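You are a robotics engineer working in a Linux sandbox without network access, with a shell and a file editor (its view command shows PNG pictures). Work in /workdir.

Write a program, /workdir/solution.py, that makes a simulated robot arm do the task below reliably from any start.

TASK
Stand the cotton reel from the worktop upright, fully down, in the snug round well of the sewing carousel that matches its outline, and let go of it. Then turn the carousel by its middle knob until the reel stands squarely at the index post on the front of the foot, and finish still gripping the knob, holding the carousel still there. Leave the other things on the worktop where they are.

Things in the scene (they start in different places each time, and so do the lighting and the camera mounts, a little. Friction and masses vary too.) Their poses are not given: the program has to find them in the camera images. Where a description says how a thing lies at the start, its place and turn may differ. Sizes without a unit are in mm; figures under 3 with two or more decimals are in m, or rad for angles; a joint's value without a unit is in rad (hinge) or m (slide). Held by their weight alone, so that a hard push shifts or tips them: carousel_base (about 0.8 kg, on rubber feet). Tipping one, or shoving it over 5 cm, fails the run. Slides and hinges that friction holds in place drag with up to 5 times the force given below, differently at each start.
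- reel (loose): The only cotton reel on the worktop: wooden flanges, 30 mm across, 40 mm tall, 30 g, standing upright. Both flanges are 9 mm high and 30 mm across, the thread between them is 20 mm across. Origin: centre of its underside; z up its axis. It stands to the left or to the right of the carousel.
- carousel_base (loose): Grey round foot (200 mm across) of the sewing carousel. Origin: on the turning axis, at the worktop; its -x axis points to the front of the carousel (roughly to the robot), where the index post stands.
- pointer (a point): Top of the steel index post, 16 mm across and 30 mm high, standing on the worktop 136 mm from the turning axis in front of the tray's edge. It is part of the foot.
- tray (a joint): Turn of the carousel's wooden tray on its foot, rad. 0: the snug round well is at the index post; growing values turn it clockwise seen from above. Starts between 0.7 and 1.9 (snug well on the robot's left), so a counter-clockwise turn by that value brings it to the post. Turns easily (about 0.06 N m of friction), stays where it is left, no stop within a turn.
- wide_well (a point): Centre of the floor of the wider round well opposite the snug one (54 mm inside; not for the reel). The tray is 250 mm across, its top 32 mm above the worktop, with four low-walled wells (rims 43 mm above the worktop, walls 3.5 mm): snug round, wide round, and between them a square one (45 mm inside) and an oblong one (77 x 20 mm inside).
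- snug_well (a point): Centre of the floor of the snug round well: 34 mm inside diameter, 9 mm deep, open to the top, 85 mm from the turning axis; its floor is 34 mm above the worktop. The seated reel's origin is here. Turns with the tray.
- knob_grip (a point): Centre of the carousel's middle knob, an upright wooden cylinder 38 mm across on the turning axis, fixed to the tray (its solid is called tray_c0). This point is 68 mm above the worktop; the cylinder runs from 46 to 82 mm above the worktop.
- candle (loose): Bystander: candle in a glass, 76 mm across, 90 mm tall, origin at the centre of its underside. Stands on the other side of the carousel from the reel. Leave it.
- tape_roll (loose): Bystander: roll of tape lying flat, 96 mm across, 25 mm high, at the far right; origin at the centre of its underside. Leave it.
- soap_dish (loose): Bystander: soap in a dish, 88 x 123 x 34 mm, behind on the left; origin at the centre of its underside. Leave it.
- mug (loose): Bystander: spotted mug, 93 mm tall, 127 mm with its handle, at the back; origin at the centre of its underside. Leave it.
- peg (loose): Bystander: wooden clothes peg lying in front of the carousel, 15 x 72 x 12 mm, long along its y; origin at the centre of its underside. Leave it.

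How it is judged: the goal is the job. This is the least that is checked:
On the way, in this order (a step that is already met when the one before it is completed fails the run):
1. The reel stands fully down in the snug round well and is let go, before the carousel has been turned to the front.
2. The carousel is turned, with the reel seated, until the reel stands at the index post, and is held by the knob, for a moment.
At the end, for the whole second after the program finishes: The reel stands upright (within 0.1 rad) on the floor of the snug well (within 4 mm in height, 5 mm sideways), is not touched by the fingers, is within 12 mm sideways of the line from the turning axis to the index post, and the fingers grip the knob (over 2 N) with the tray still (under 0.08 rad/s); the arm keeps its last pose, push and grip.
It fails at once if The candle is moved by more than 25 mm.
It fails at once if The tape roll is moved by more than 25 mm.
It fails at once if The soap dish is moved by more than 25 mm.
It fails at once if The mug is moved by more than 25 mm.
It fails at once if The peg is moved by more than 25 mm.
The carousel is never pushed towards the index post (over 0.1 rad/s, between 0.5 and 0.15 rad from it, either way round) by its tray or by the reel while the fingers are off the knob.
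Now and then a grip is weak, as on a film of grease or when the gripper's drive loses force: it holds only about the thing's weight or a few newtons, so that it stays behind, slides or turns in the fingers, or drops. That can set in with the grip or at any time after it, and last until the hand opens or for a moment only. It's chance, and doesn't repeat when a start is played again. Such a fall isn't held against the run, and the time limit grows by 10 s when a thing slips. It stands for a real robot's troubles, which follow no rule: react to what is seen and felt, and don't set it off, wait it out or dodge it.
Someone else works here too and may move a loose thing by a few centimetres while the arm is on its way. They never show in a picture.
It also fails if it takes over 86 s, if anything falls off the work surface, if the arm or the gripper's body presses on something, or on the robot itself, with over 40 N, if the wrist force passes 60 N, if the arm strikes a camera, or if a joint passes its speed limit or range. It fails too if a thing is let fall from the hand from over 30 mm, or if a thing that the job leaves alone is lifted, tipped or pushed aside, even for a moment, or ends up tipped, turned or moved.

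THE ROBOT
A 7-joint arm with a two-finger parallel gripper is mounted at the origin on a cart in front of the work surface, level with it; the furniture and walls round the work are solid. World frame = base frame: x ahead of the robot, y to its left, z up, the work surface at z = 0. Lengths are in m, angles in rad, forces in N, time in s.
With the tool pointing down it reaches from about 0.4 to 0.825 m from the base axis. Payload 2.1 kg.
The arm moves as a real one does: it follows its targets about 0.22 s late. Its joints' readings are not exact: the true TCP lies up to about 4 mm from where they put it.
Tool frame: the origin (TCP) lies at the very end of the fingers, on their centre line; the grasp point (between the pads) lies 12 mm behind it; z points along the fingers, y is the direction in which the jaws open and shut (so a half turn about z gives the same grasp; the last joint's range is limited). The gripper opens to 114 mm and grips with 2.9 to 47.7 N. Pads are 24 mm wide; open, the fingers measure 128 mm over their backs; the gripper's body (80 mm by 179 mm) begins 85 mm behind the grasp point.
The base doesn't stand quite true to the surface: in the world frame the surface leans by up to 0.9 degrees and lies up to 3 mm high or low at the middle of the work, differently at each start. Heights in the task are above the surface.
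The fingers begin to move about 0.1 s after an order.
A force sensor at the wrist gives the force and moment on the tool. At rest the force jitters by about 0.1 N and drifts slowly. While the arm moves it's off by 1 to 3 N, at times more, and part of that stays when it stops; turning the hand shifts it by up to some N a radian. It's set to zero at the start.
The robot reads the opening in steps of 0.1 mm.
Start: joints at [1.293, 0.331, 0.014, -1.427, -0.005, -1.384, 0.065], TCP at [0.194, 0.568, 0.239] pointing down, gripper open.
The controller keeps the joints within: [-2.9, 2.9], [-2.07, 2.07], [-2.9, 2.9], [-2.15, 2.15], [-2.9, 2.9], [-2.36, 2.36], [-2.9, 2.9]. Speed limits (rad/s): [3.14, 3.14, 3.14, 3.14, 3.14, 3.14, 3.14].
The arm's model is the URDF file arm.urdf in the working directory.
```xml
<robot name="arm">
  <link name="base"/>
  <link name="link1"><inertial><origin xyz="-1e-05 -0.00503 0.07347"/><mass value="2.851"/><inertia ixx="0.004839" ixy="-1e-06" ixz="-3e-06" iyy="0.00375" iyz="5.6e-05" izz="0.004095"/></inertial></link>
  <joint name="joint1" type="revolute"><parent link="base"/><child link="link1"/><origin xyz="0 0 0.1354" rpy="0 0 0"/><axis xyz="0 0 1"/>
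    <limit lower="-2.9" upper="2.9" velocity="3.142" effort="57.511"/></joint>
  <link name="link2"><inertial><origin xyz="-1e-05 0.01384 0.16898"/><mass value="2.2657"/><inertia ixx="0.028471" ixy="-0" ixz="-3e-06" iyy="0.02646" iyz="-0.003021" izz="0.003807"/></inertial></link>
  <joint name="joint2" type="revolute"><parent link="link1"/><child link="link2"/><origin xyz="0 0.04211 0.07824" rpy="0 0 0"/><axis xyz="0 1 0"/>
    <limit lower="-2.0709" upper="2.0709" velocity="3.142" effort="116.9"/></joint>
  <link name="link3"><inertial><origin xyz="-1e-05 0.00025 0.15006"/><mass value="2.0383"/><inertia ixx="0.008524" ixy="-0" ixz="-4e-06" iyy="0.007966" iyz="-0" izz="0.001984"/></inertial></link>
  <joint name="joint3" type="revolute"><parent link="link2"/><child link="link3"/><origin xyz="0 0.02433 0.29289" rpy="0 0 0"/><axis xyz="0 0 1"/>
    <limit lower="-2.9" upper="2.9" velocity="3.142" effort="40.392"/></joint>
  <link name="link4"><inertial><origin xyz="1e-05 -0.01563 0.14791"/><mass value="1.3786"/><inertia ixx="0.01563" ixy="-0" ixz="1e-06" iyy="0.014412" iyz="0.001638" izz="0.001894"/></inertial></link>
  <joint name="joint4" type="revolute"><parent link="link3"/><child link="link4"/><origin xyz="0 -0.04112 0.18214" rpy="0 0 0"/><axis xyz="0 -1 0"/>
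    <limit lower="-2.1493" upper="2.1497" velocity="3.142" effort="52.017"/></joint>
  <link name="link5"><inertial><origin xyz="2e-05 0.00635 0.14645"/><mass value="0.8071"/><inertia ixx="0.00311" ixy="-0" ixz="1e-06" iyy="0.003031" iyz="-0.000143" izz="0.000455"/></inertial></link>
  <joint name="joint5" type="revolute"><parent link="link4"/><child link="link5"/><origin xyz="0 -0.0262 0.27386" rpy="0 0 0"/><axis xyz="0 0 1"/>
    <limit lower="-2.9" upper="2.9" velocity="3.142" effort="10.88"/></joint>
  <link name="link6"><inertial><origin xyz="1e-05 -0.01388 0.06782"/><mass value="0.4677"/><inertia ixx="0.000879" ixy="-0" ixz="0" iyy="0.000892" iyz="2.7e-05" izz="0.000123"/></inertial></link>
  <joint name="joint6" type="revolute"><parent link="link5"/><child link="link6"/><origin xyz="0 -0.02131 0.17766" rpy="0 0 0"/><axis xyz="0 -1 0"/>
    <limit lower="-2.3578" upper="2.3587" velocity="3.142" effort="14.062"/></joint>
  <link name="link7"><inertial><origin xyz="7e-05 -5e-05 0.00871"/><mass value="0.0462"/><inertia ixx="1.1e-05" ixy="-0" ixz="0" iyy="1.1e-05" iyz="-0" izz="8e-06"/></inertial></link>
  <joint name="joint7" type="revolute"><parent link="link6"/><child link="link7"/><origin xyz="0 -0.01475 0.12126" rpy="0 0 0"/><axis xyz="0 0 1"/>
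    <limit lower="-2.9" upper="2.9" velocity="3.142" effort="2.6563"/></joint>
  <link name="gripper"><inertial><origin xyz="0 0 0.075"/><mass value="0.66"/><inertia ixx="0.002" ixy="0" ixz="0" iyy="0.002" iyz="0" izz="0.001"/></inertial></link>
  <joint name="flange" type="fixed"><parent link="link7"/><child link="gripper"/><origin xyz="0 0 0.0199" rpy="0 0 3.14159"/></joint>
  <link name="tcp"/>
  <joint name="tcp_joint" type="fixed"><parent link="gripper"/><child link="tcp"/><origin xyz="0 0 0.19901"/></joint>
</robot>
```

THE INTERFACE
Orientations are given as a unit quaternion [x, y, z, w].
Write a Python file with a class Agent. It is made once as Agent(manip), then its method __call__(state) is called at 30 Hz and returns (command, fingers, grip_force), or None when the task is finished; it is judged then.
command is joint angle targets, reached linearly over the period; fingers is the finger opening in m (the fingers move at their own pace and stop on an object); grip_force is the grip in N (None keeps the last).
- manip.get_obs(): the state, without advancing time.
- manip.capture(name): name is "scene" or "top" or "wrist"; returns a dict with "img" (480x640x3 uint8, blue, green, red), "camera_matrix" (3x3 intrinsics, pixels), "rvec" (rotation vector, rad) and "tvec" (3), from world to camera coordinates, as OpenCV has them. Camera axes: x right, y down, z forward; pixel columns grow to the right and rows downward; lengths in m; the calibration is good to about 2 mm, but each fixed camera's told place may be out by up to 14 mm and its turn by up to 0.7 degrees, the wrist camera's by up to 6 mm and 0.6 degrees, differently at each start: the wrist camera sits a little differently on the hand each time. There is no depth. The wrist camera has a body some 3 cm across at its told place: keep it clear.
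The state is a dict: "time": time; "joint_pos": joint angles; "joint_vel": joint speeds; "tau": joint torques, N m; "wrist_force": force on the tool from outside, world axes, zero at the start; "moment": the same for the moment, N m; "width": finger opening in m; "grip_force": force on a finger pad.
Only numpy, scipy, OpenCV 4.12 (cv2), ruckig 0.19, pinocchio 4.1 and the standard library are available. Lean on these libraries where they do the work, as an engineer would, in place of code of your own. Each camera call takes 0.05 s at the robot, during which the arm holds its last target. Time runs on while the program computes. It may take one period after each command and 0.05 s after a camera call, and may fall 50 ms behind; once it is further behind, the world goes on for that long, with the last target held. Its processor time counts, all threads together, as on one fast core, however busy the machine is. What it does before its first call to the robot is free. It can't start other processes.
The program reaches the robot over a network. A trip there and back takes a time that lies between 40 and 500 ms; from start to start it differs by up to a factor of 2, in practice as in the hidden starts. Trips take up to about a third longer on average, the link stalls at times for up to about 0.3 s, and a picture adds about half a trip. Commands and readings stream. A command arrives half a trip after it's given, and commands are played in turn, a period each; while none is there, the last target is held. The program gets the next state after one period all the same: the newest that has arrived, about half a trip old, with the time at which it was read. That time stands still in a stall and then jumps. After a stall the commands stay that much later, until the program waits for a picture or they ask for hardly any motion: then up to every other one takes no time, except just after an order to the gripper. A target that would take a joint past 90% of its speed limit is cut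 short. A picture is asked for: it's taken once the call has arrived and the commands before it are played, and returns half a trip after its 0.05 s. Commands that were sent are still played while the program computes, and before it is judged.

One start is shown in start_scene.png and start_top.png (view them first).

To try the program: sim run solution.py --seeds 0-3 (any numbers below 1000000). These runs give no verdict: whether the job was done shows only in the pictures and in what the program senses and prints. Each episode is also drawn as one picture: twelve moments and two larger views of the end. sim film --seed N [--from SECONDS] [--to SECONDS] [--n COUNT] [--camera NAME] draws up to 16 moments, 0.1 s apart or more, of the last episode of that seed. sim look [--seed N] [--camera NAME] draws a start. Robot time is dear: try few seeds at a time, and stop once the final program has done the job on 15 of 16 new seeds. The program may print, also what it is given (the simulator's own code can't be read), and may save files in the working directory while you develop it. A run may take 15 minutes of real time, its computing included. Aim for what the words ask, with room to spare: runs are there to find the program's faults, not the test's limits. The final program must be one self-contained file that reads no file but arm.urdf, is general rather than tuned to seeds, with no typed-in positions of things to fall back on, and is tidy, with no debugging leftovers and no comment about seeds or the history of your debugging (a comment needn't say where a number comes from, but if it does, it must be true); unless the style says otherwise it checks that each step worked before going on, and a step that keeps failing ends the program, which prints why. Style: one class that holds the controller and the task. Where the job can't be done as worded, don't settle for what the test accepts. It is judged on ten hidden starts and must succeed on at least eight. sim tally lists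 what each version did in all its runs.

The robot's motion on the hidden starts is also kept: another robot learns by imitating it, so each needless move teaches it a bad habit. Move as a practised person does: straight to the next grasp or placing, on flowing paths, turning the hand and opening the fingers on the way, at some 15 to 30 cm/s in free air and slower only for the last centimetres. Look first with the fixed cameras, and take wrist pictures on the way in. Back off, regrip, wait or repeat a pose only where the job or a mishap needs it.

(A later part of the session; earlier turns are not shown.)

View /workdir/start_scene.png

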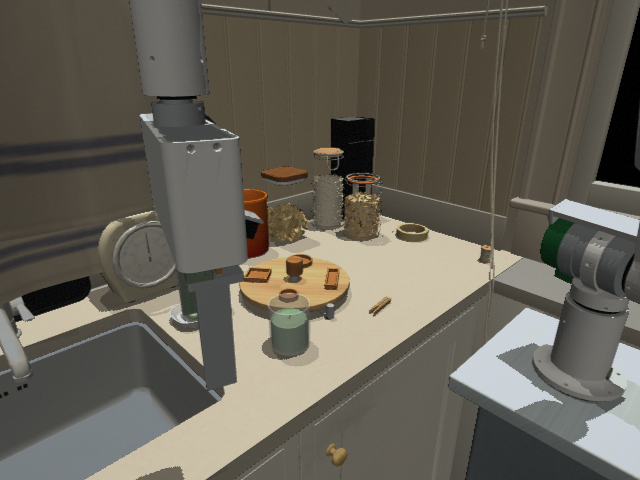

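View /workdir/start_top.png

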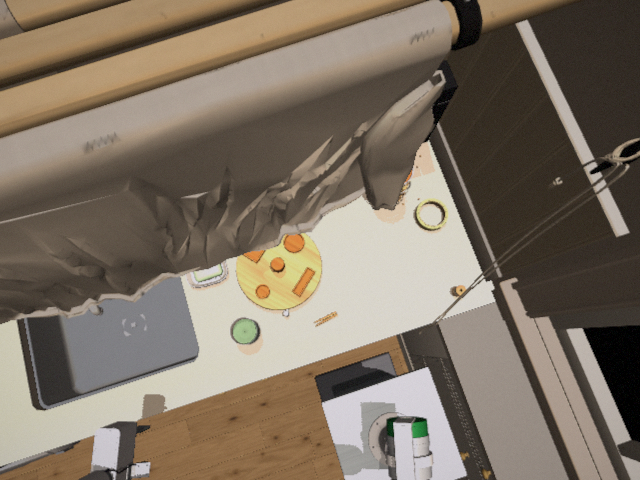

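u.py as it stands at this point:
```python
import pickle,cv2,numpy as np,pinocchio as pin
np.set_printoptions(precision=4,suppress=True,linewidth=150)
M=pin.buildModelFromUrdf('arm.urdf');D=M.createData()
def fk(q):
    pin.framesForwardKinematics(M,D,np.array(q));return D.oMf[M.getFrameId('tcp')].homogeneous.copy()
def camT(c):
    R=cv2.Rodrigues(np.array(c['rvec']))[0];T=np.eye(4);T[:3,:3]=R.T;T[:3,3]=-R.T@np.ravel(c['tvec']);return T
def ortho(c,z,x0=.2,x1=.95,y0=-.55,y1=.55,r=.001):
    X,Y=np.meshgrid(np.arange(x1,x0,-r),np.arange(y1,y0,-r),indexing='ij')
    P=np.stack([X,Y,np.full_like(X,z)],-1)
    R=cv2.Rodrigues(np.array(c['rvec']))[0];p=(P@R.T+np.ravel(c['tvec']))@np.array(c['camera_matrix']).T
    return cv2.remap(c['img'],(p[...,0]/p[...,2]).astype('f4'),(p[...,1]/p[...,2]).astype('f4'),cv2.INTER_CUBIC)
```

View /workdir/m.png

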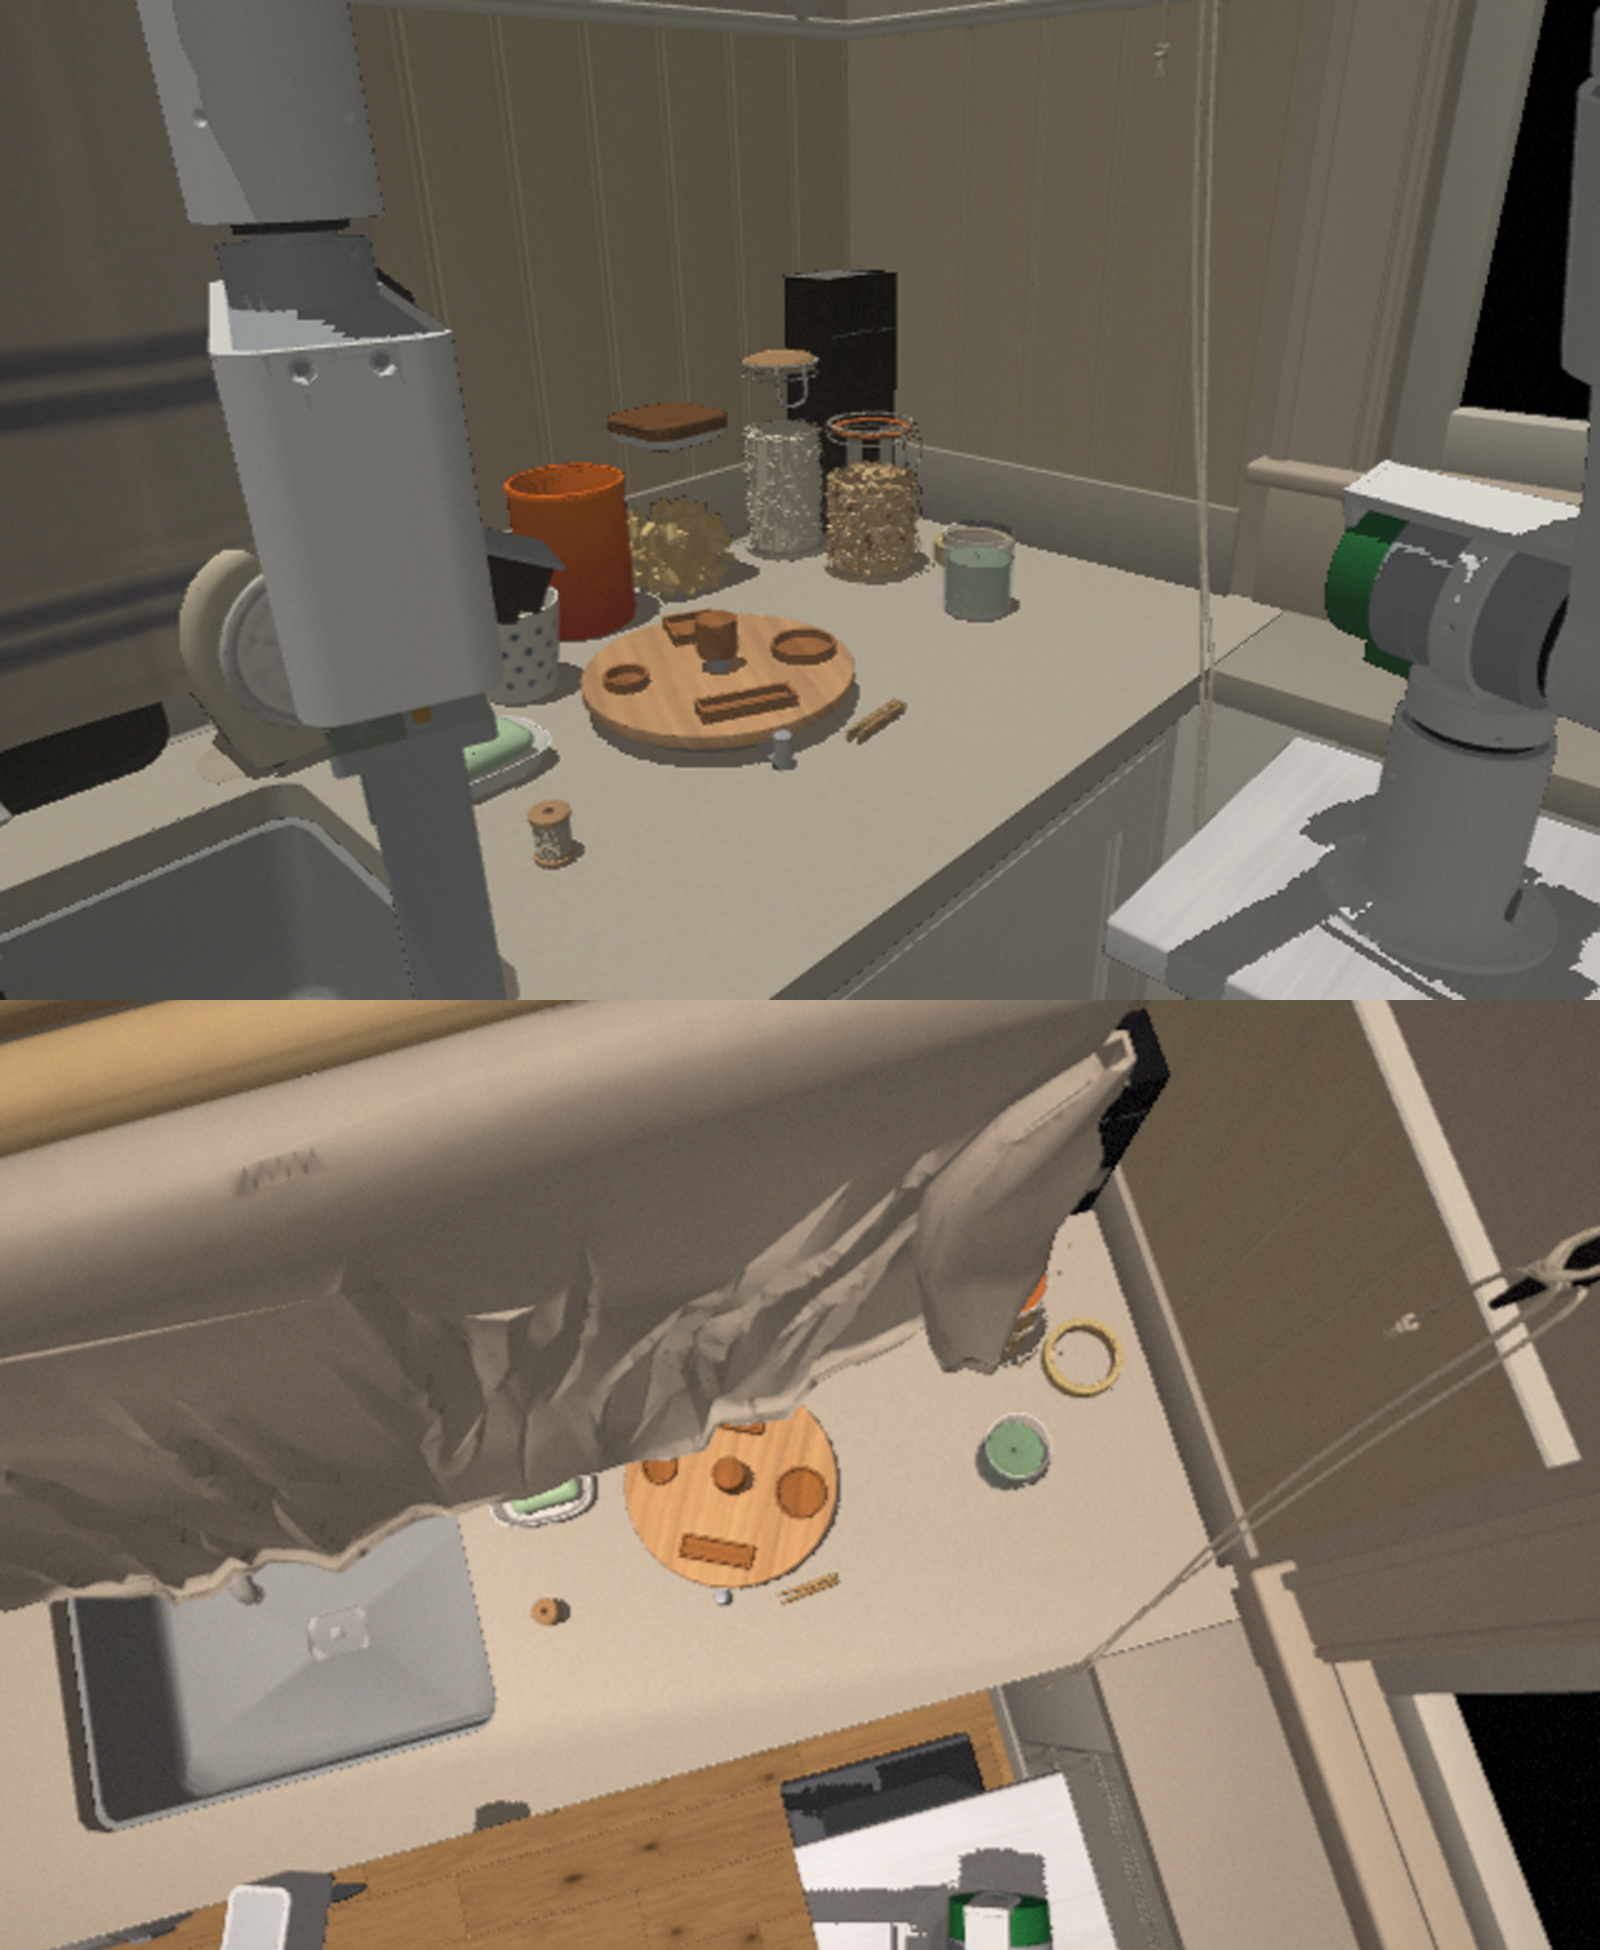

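```bash
cd /workdir; python3 -c "
from u import *
d=pickle.load(open('data/s0.pkl','rb'))
def ray(c,u,v):
    T=camT(d[c]);u/=2.5;v=v/2.5 if c=='scene' else (v-1000+150)/2.5
    return T[:3,3],T[:3,:3]@np.linalg.solve(d[c]['camera_matrix'],[u,v,1])
def tri(a,b):
    o,r=ray('scene',*a);p,s=ray('top',*b);t=np.linalg.lstsq(np.c_[r,-s],p-o,rcond=None)[0];return o+t[0]*r,p+t[1]*s
def z(c,u,v,h=0):
    o,r=ray(c,u,v);return o+r*(h-o[2])/r[2]
print('knot',tri((1162,55),(1408,1322)))
print('corner',tri((850,25),(1330,930)))
o,r1=ray('top',1090,1660);_,r2=ray('top',1500,1335);n=np.cross(r1,r2)
for uv in((1208,0),(1200,300),(1205,660),(1203,820)):
    p,s=ray('scene',*uv);print('cord',p+s*(n@(o-p))/(n@s))
print('wall',z('scene',930,520),z('scene',1225,597),z('top',1095,1215),z('top',1232,1570))
print('jar',z('scene',872,562),'jar2',z('scene',785,545),'pot',z('scene',585,618),'mug',z('scene',520,685))
print('sink',z('top',490,1700),z('top',460,1520),'front',z('top',1000,1685))
"

```

```text
knot (array([ 0.443 , -0.4127,  0.535 ]), array([ 0.4563, -0.406 ,  0.5331]))
corner (array([ 0.8151, -0.3743,  0.5877]), array([ 0.7514, -0.4301,  0.5907]))
cord [ 0.4758 -0.5704  0.5926]
cord [ 0.3736 -0.4064  0.3078]
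cord [ 0.3219 -0.4121 -0.0896]
cord [ 0.2762 -0.3523 -0.2562]
wall [ 0.7043 -0.3945  0.    ] [ 0.3029 -0.3959  0.    ] [ 0.7849 -0.411   0.    ] [ 0.3164 -0.4222  0.    ]
jar [ 0.6675 -0.2326  0.    ] jar2 [ 0.7901 -0.2075  0.    ] pot [0.8048 0.0882 0.    ] mug [0.7255 0.221  0.    ]
sink [0.4068 0.4557 0.    ] [0.6224 0.4444 0.    ] front [ 0.2635 -0.118   0.    ]
```

```bash
cd /workdir; python3 -c "
from u import *
O=[]
for i in (0,4,6,11):
    d=pickle.load(open(f'data/s{i}.pkl','rb'))
    o=ortho(d['top'],.04,x0=.25,x1=.75,y0=-.45,y1=.45,r=.001)
    f=o.astype('f4')+8
    w=np.log(f[...,2]/f[...,0]);g=np.log(f[...,2]/f[...,1])
    O.append(np.hstack([o,cv2.applyColorMap(np.clip(w*160,0,255).astype('u1'),cv2.COLORMAP_TURBO)]))
cv2.imwrite('m.png',np.vstack(O))
"; for s in $(seq 12 47); do sim look --seed $s --camera top >/dev/null; done; python3 -c "
import cv2,numpy as np
I=[cv2.imread(f'pics/look_{i}.png')[150:380,150:520] for i in range(13,49)]
cv2.imwrite('m2.png',np.vstack([np.hstack(I[5*k:5*k+5]) for k in range(7)]))"
```

View /workdir/m.png

View /workdir/m2.png

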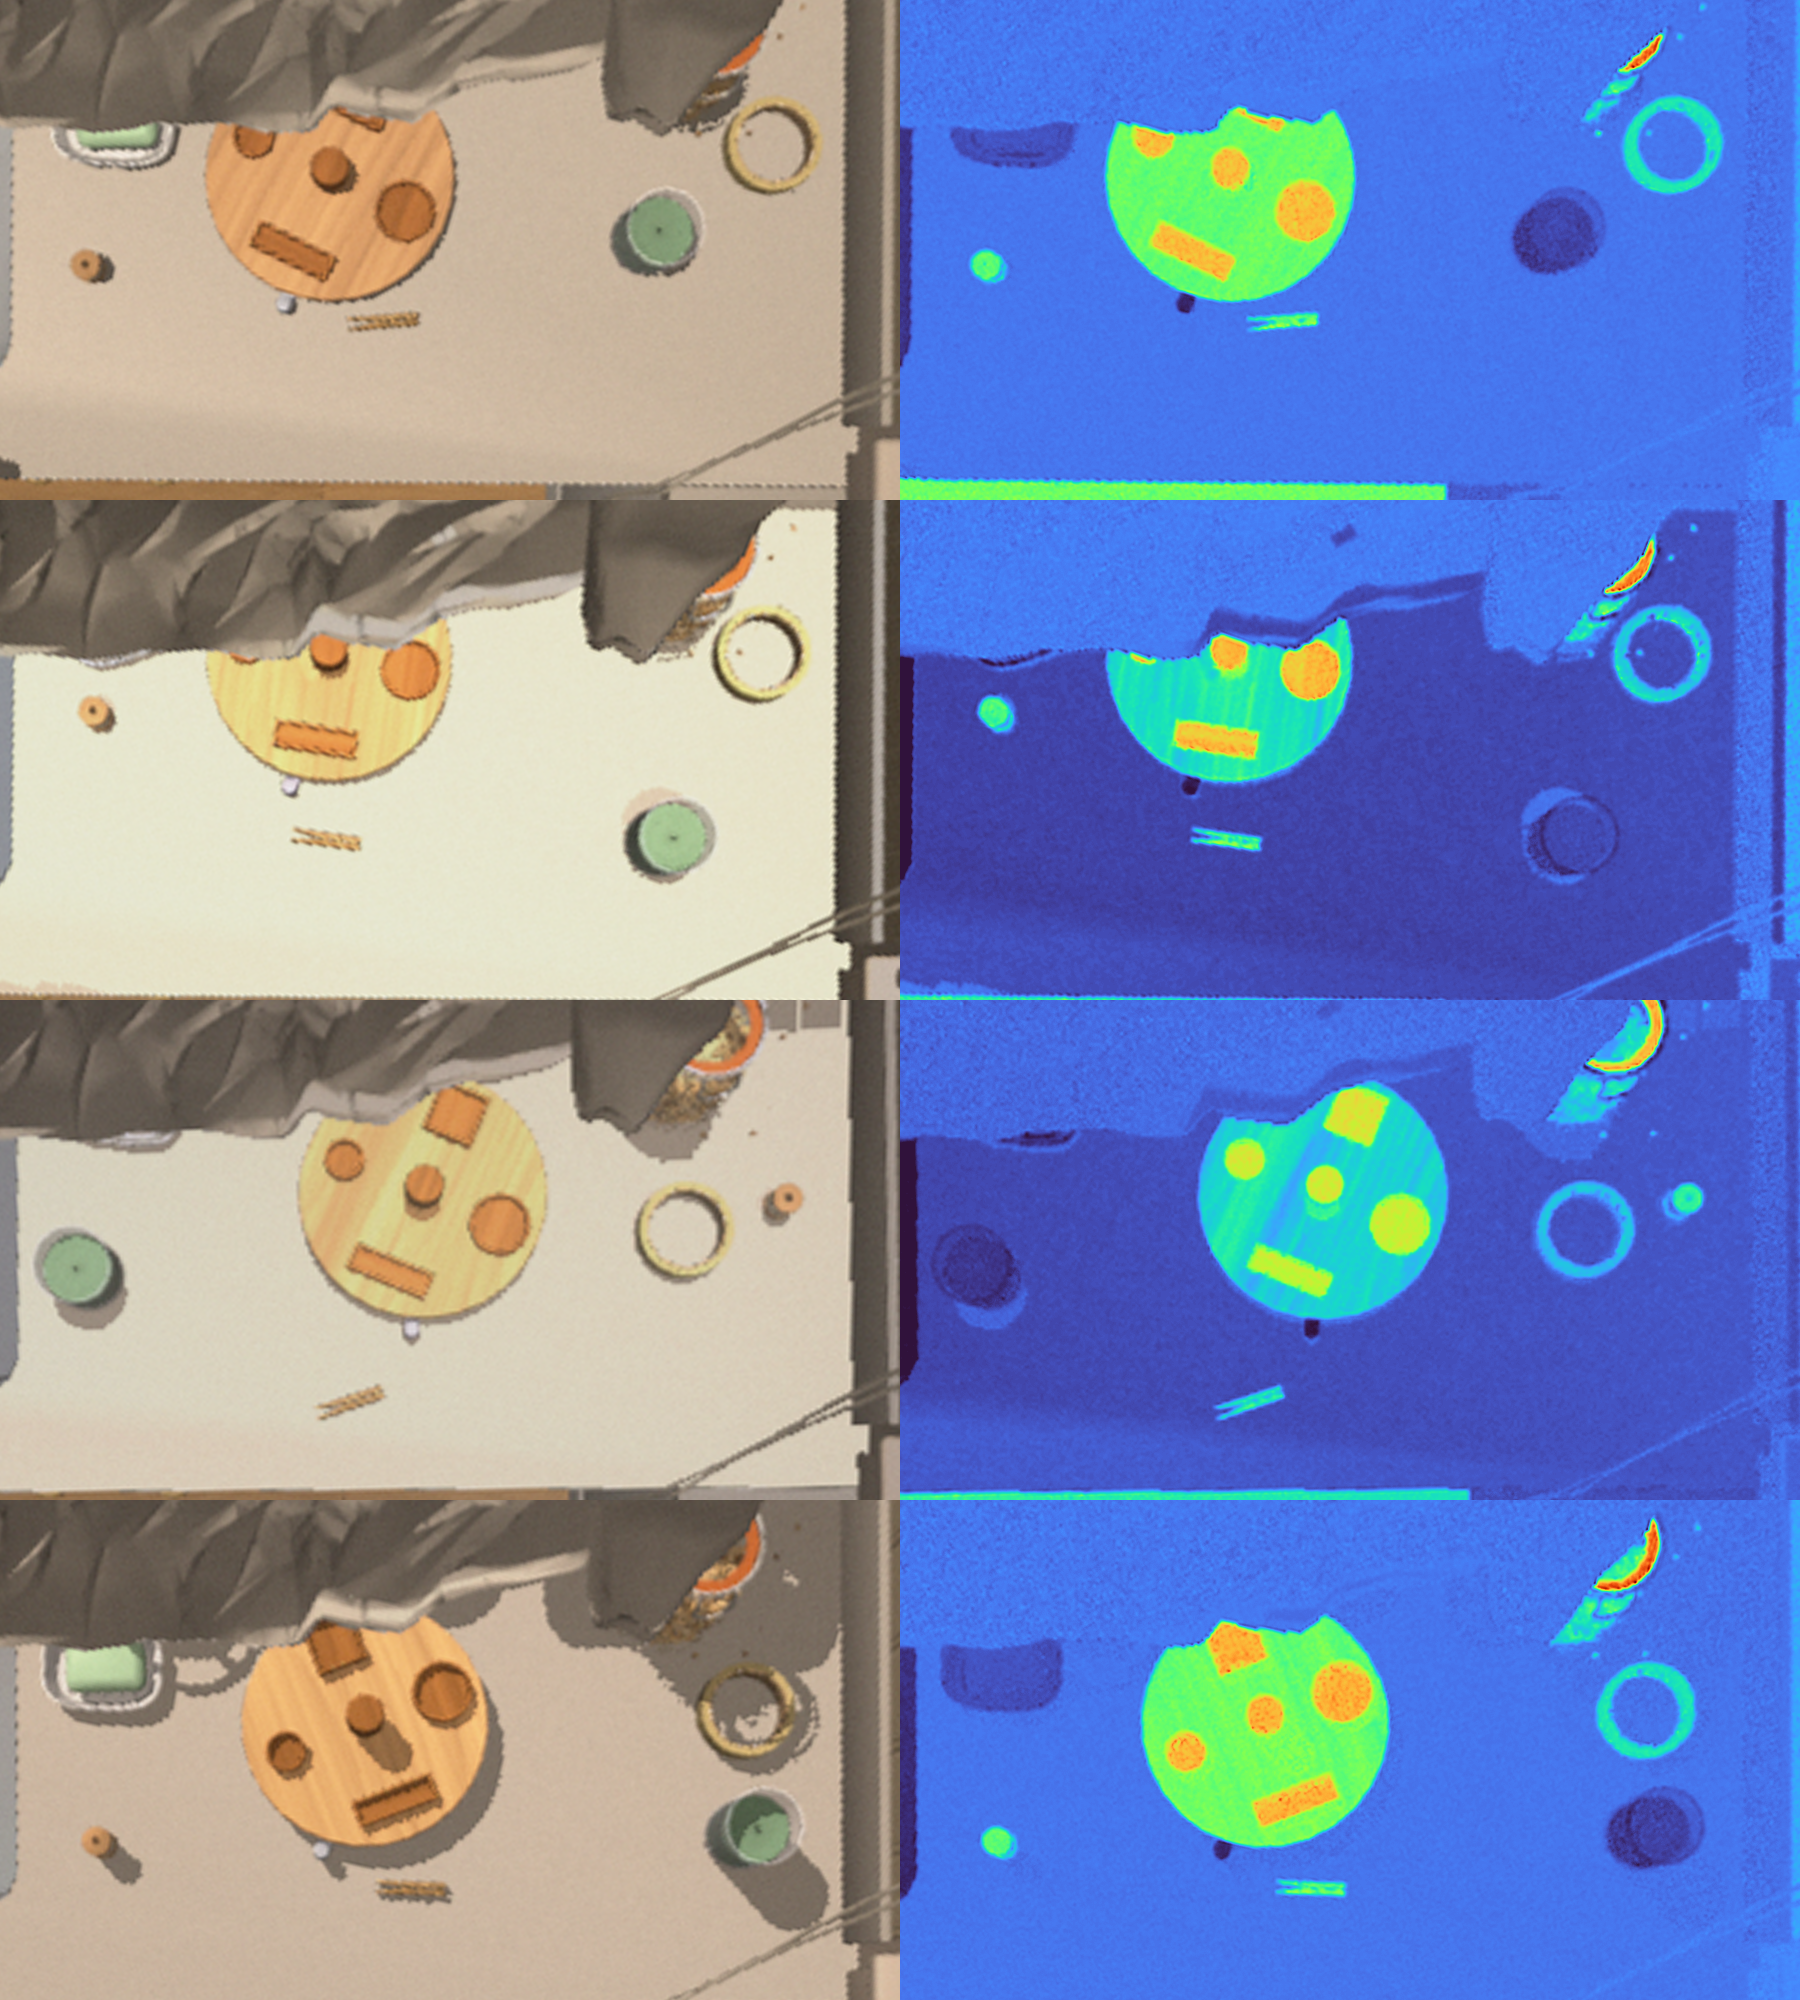

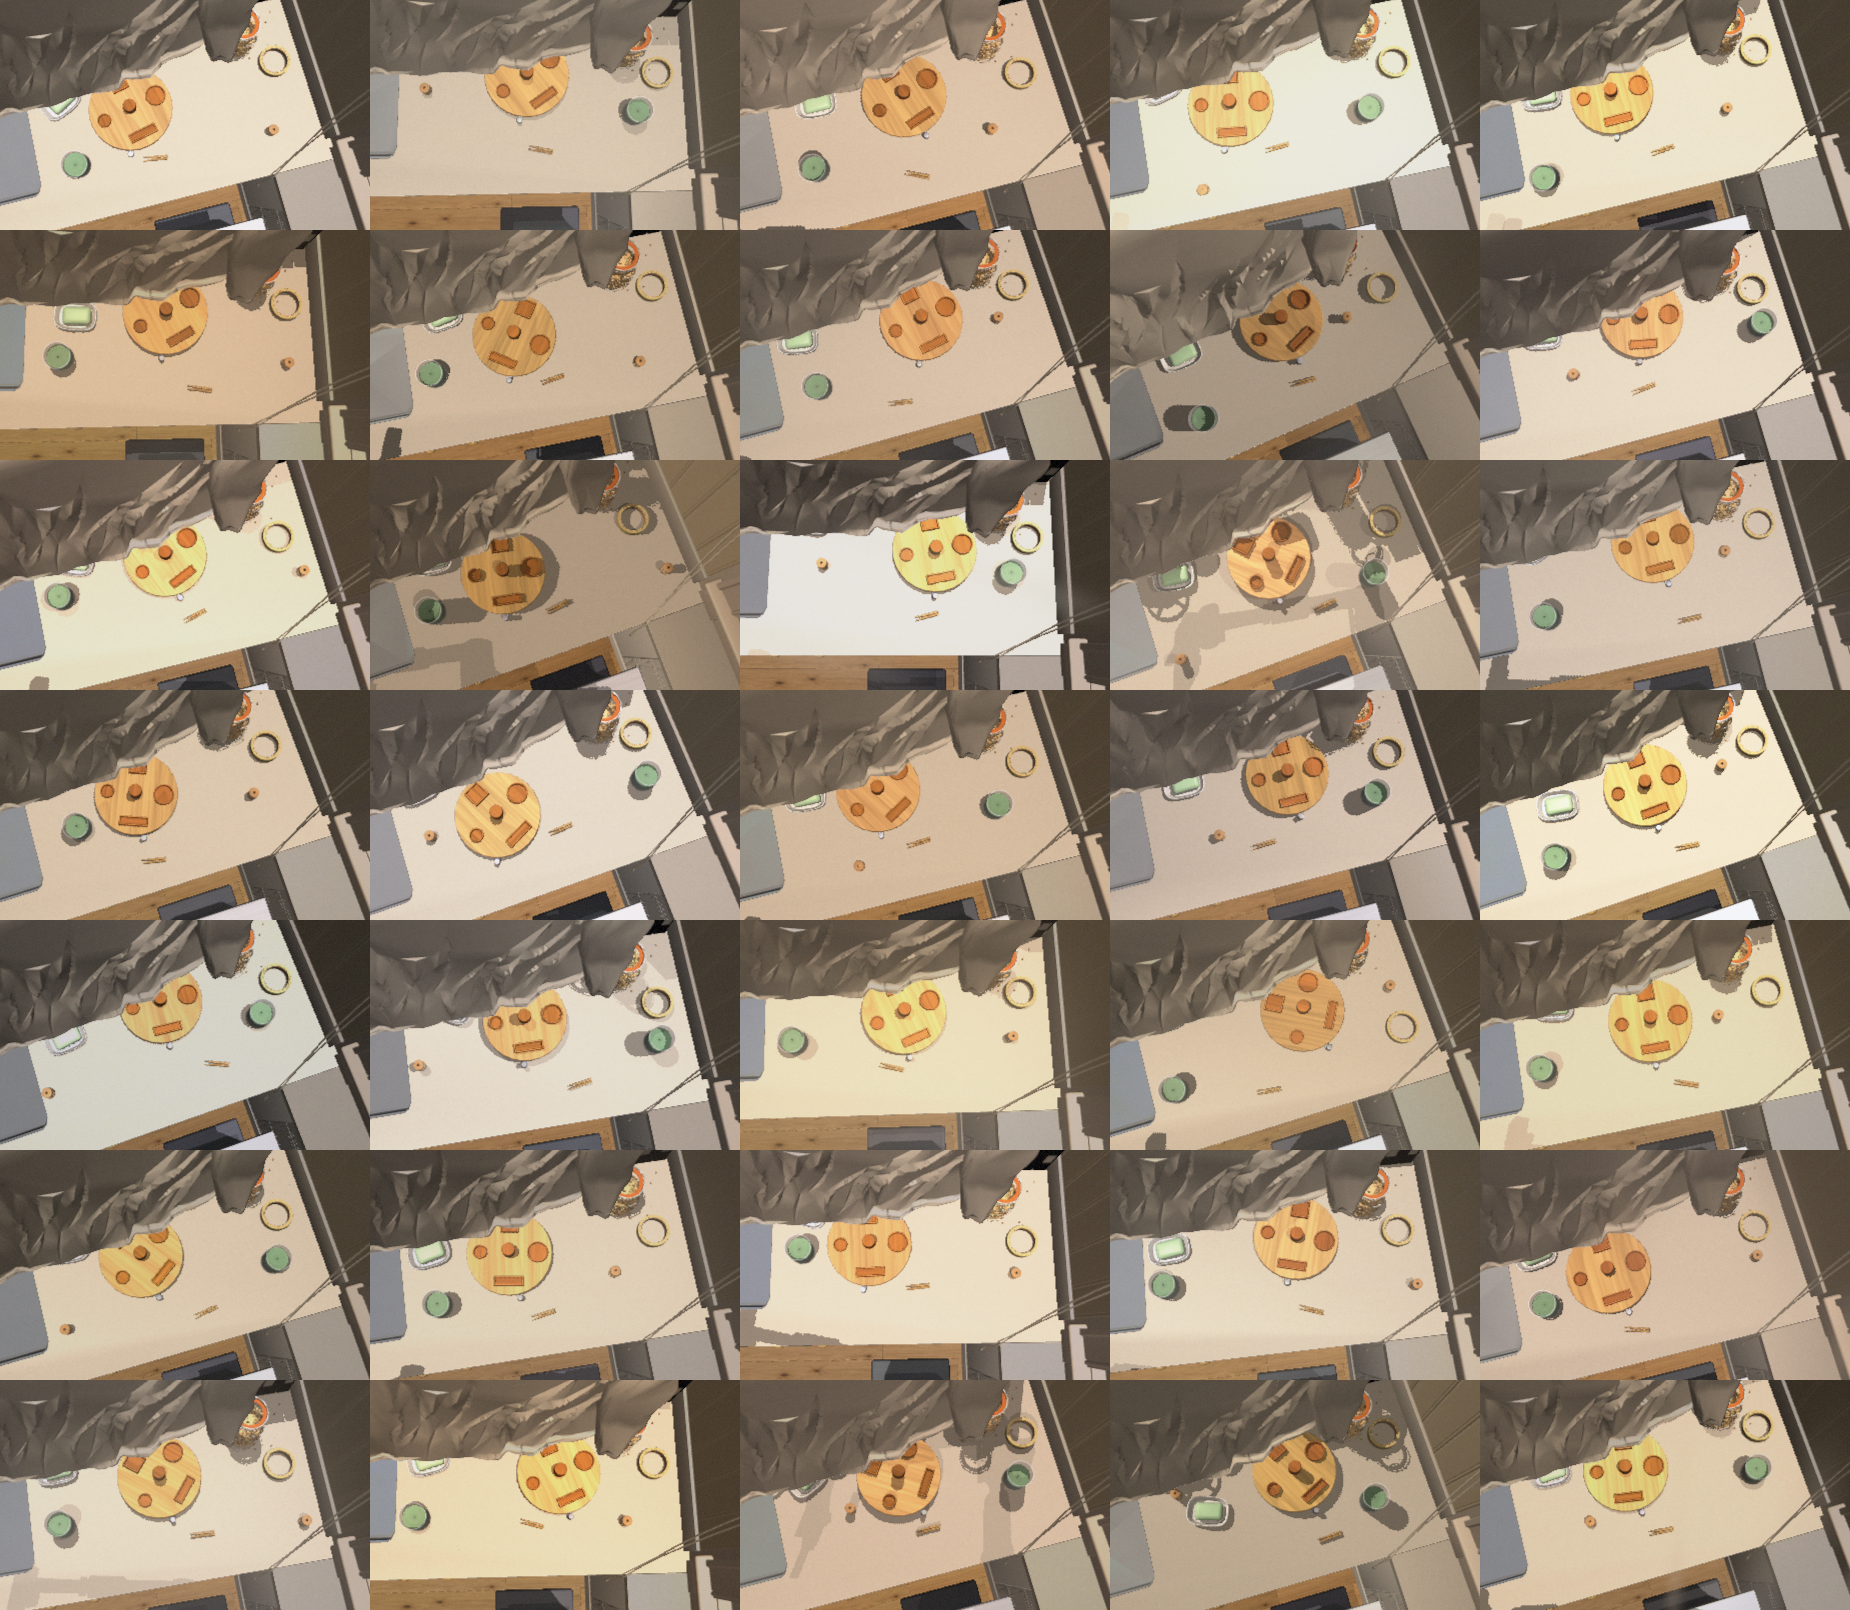

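```bash
cd /workdir; cat > survey.py <<'E'
import pickle,numpy as np,cv2,pinocchio as pin
from scipy.spatial.transform import Rotation as Ro
def down(y): c,s=np.cos(y),np.sin(y); return np.array([[c,s,0],[s,-c,0],[0,0,-1.]])
class Agent:
    def __init__(s,m):
        s.m=m;s.M=pin.buildModelFromUrdf('arm.urdf');s.D=s.M.createData();s.f=s.M.getFrameId('tcp');s.g=s.run();s.log=[];s.pics=[];s.w=.114;s.F=15
    def __call__(s,st):
        s.st=st
        r=next(s.g,None)
        if r is None: pickle.dump((s.log,s.pics),open('data/survey.pkl','wb'));return None
        s.log.append((st,s.q.copy(),s.w)); return s.q,s.w,s.F
    def ik(s,p,y):
        q=s.q.copy()
        for _ in range(4):
            J=pin.computeFrameJacobian(s.M,s.D,q,s.f,pin.LOCAL_WORLD_ALIGNED);pin.framesForwardKinematics(s.M,s.D,q);T=s.D.oMf[s.f]
            e=np.r_[p-T.translation,pin.log3(down(y)@T.rotation.T)];Ji=np.linalg.pinv(J);n=np.zeros(7);n[2]=-.05*q[2]
            q=q+Ji@e+n-Ji@J@n
        s.q=q
    def go(s,p,y,v=.15):
        p=np.array(p);y=np.radians(y);n=int(30*max(np.linalg.norm(p-s.p)/v,abs(y-s.y)/.9,.6))
        for k in range(1,n+1):
            t=k/n;a=t**3*(10-15*t+6*t*t);s.ik(s.p+a*(p-s.p),s.y+a*(y-s.y));yield 1
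        s.p,s.y=p,y
    def wait(s,n):
        for _ in range(n): yield 1
    def pic(s,n='wrist'):
        c=s.m.capture(n);s.pics.append((c,s.m.get_obs(),s.q.copy(),s.w))
    def look(s):
        s.pic(); yield from s.wait(8); s.pic()
    def run(s):
        s.q=np.array(s.st['joint_pos']);pin.framesForwardKinematics(s.M,s.D,s.q);T=s.D.oMf[s.f];s.p=T.translation.copy();s.y=np.arctan2(T.rotation[1,0],T.rotation[0,0])
        s.pic();s.w=.06
        yield from s.go([.485,.36,.10],71);yield from s.look()
        yield from s.go([.485,.36,.10],-20);yield from s.look()
        yield from s.go([.485,.36,.10],160);yield from s.look()
        yield from s.go([.55,.3,.25],160);yield from s.look()
        yield from s.go([.6,.05,.25],150);yield from s.look()
        yield from s.go([.55,-.22,.25],130);yield from s.look()
        yield from s.go([.6,-.22,.25],60);yield from s.look()
        yield from s.go([.61,.19,.14],45);yield from s.look()
        yield from s.go([.61,.19,.10],45);yield from s.look()
        yield from s.go([.58,.12,.11],45);yield from s.look()
        s.w=.03
        yield from s.go([.58,.12,.11],140);yield from s.look()
E
sim run survey.py --seeds 0; python3 -c "
from u import *
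log,P=pickle.load(open('data/survey.pkl','rb'))
I=[p[0]['img'] for p in P[::2]]
cv2.imwrite('m.png',np.vstack([np.hstack(I[3*k:3*k+3]) for k in range(4)]))
for c,st,q,w in P: print(st['time'],(np.linalg.inv(fk(q))@camT(c))[:3,3],(np.linalg.inv(fk(st['joint_pos']))@camT(c))[:3,3],st['wrist_force'],st['width'])
"
```

View /workdir/m.png

```text
seed 0: ran (34.34 s)
  peaks (forces smoothed over 0.04 s; joint_speed as a share of its limit): {'wrist_N': 1.59, 'joint_speed': 0.53}
seed 0 drawn, picture: /workdir/pics/film_13_0.png
1 run
0.2667 [ 0.0709  0.007  -0.1787] [ 0.0709  0.007  -0.1787] [-0.0194 -0.0942 -0.0368] 0.113544
3.2917 [ 0.0716  0.0037 -0.1799] [ 0.0712  0.0049 -0.1796] [-0.1092  0.0762 -0.0762] 0.059964
3.975 [ 0.0716  0.0059 -0.1787] [ 0.0713  0.0063 -0.1787] [-0.0451  0.0357 -0.0268] 0.059964
6.15 [ 0.0725  0.0029 -0.1777] [ 0.0713  0.0047 -0.1786] [ 1.6399 -2.3082 -0.0703] 0.059964
6.85 [ 0.071   0.007  -0.1787] [ 0.071   0.007  -0.1787] [ 1.7533 -2.3285  0.0356] 0.059964
10.7833 [ 0.0712  0.0062 -0.1795] [ 0.0711  0.0067 -0.1792] [-2.6121 -1.7197  0.0885] 0.059964
11.475 [ 0.071   0.007  -0.1787] [ 0.071   0.007  -0.1787] [-2.481  -1.5347 -0.1683] 0.059964
13.0583 [ 0.0749  0.0094 -0.1665] [ 0.0747  0.0093 -0.1699] [-2.3163 -1.4803  0.134 ] 0.059964
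13.7333 [ 0.072   0.0078 -0.1786] [ 0.0716  0.0075 -0.1786] [-2.3688 -1.468   0.0394] 0.059964
15.8417 [ 0.0761  0.0092 -0.1793] [ 0.074   0.009  -0.1785] [-2.3555 -1.0317 -0.1318] 0.059964
16.5583 [ 0.0717  0.0078 -0.1787] [ 0.0715  0.0076 -0.1787] [-2.3837 -1.2162 -0.0739] 0.059964
18.85 [ 0.0738  0.0084 -0.179 ] [ 0.0727  0.0078 -0.1789] [-1.9812 -0.5106 -0.0425] 0.059964
19.5167 [ 0.0714  0.0076 -0.1787] [ 0.0712  0.0074 -0.1787] [-1.9321 -0.5189  0.1201] 0.059964
21.325 [ 0.0688  0.0013 -0.1785] [ 0.0692  0.0022 -0.1786] [ 0.3369 -0.0259 -0.1034] 0.059964
22.0167 [ 0.071   0.007  -0.1787] [ 0.071   0.007  -0.1787] [ 0.4304  0.1069 -0.0818] 0.059964
25.4333 [ 0.0687  0.0087 -0.1796] [ 0.0695  0.0079 -0.1793] [ 0.8908 -0.1888  0.1084] 0.059964
26.1333 [ 0.0709  0.0071 -0.1787] [ 0.0709  0.0071 -0.1787] [ 0.7265 -0.3373  0.0706] 0.059964
27.25 [ 0.0714  0.0072 -0.1893] [ 0.0713  0.0071 -0.1879] [ 0.9596 -0.3655 -0.224 ] 0.059964
27.8917 [ 0.071   0.007  -0.1788] [ 0.0709  0.007  -0.1787] [ 0.8609 -0.2816  0.0788] 0.059964
29.15 [ 0.0832  0.0013 -0.1774] [ 0.0817  0.0012 -0.178 ] [ 1.0802 -0.7437 -0.139 ] 0.059964
29.8583 [ 0.0717  0.0061 -0.1787] [ 0.0713  0.0064 -0.1786] [ 0.9851 -0.0333  0.0144] 0.059964
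32.2583 [ 0.0714  0.0078 -0.1791] [ 0.0707  0.0092 -0.1783] [-2.0324 -0.7001 -0.106 ] 0.029982
32.9083 [ 0.0711  0.0069 -0.1787] [ 0.071   0.007  -0.1787] [-2.2499 -0.8658  0.0573] 0.029982
```

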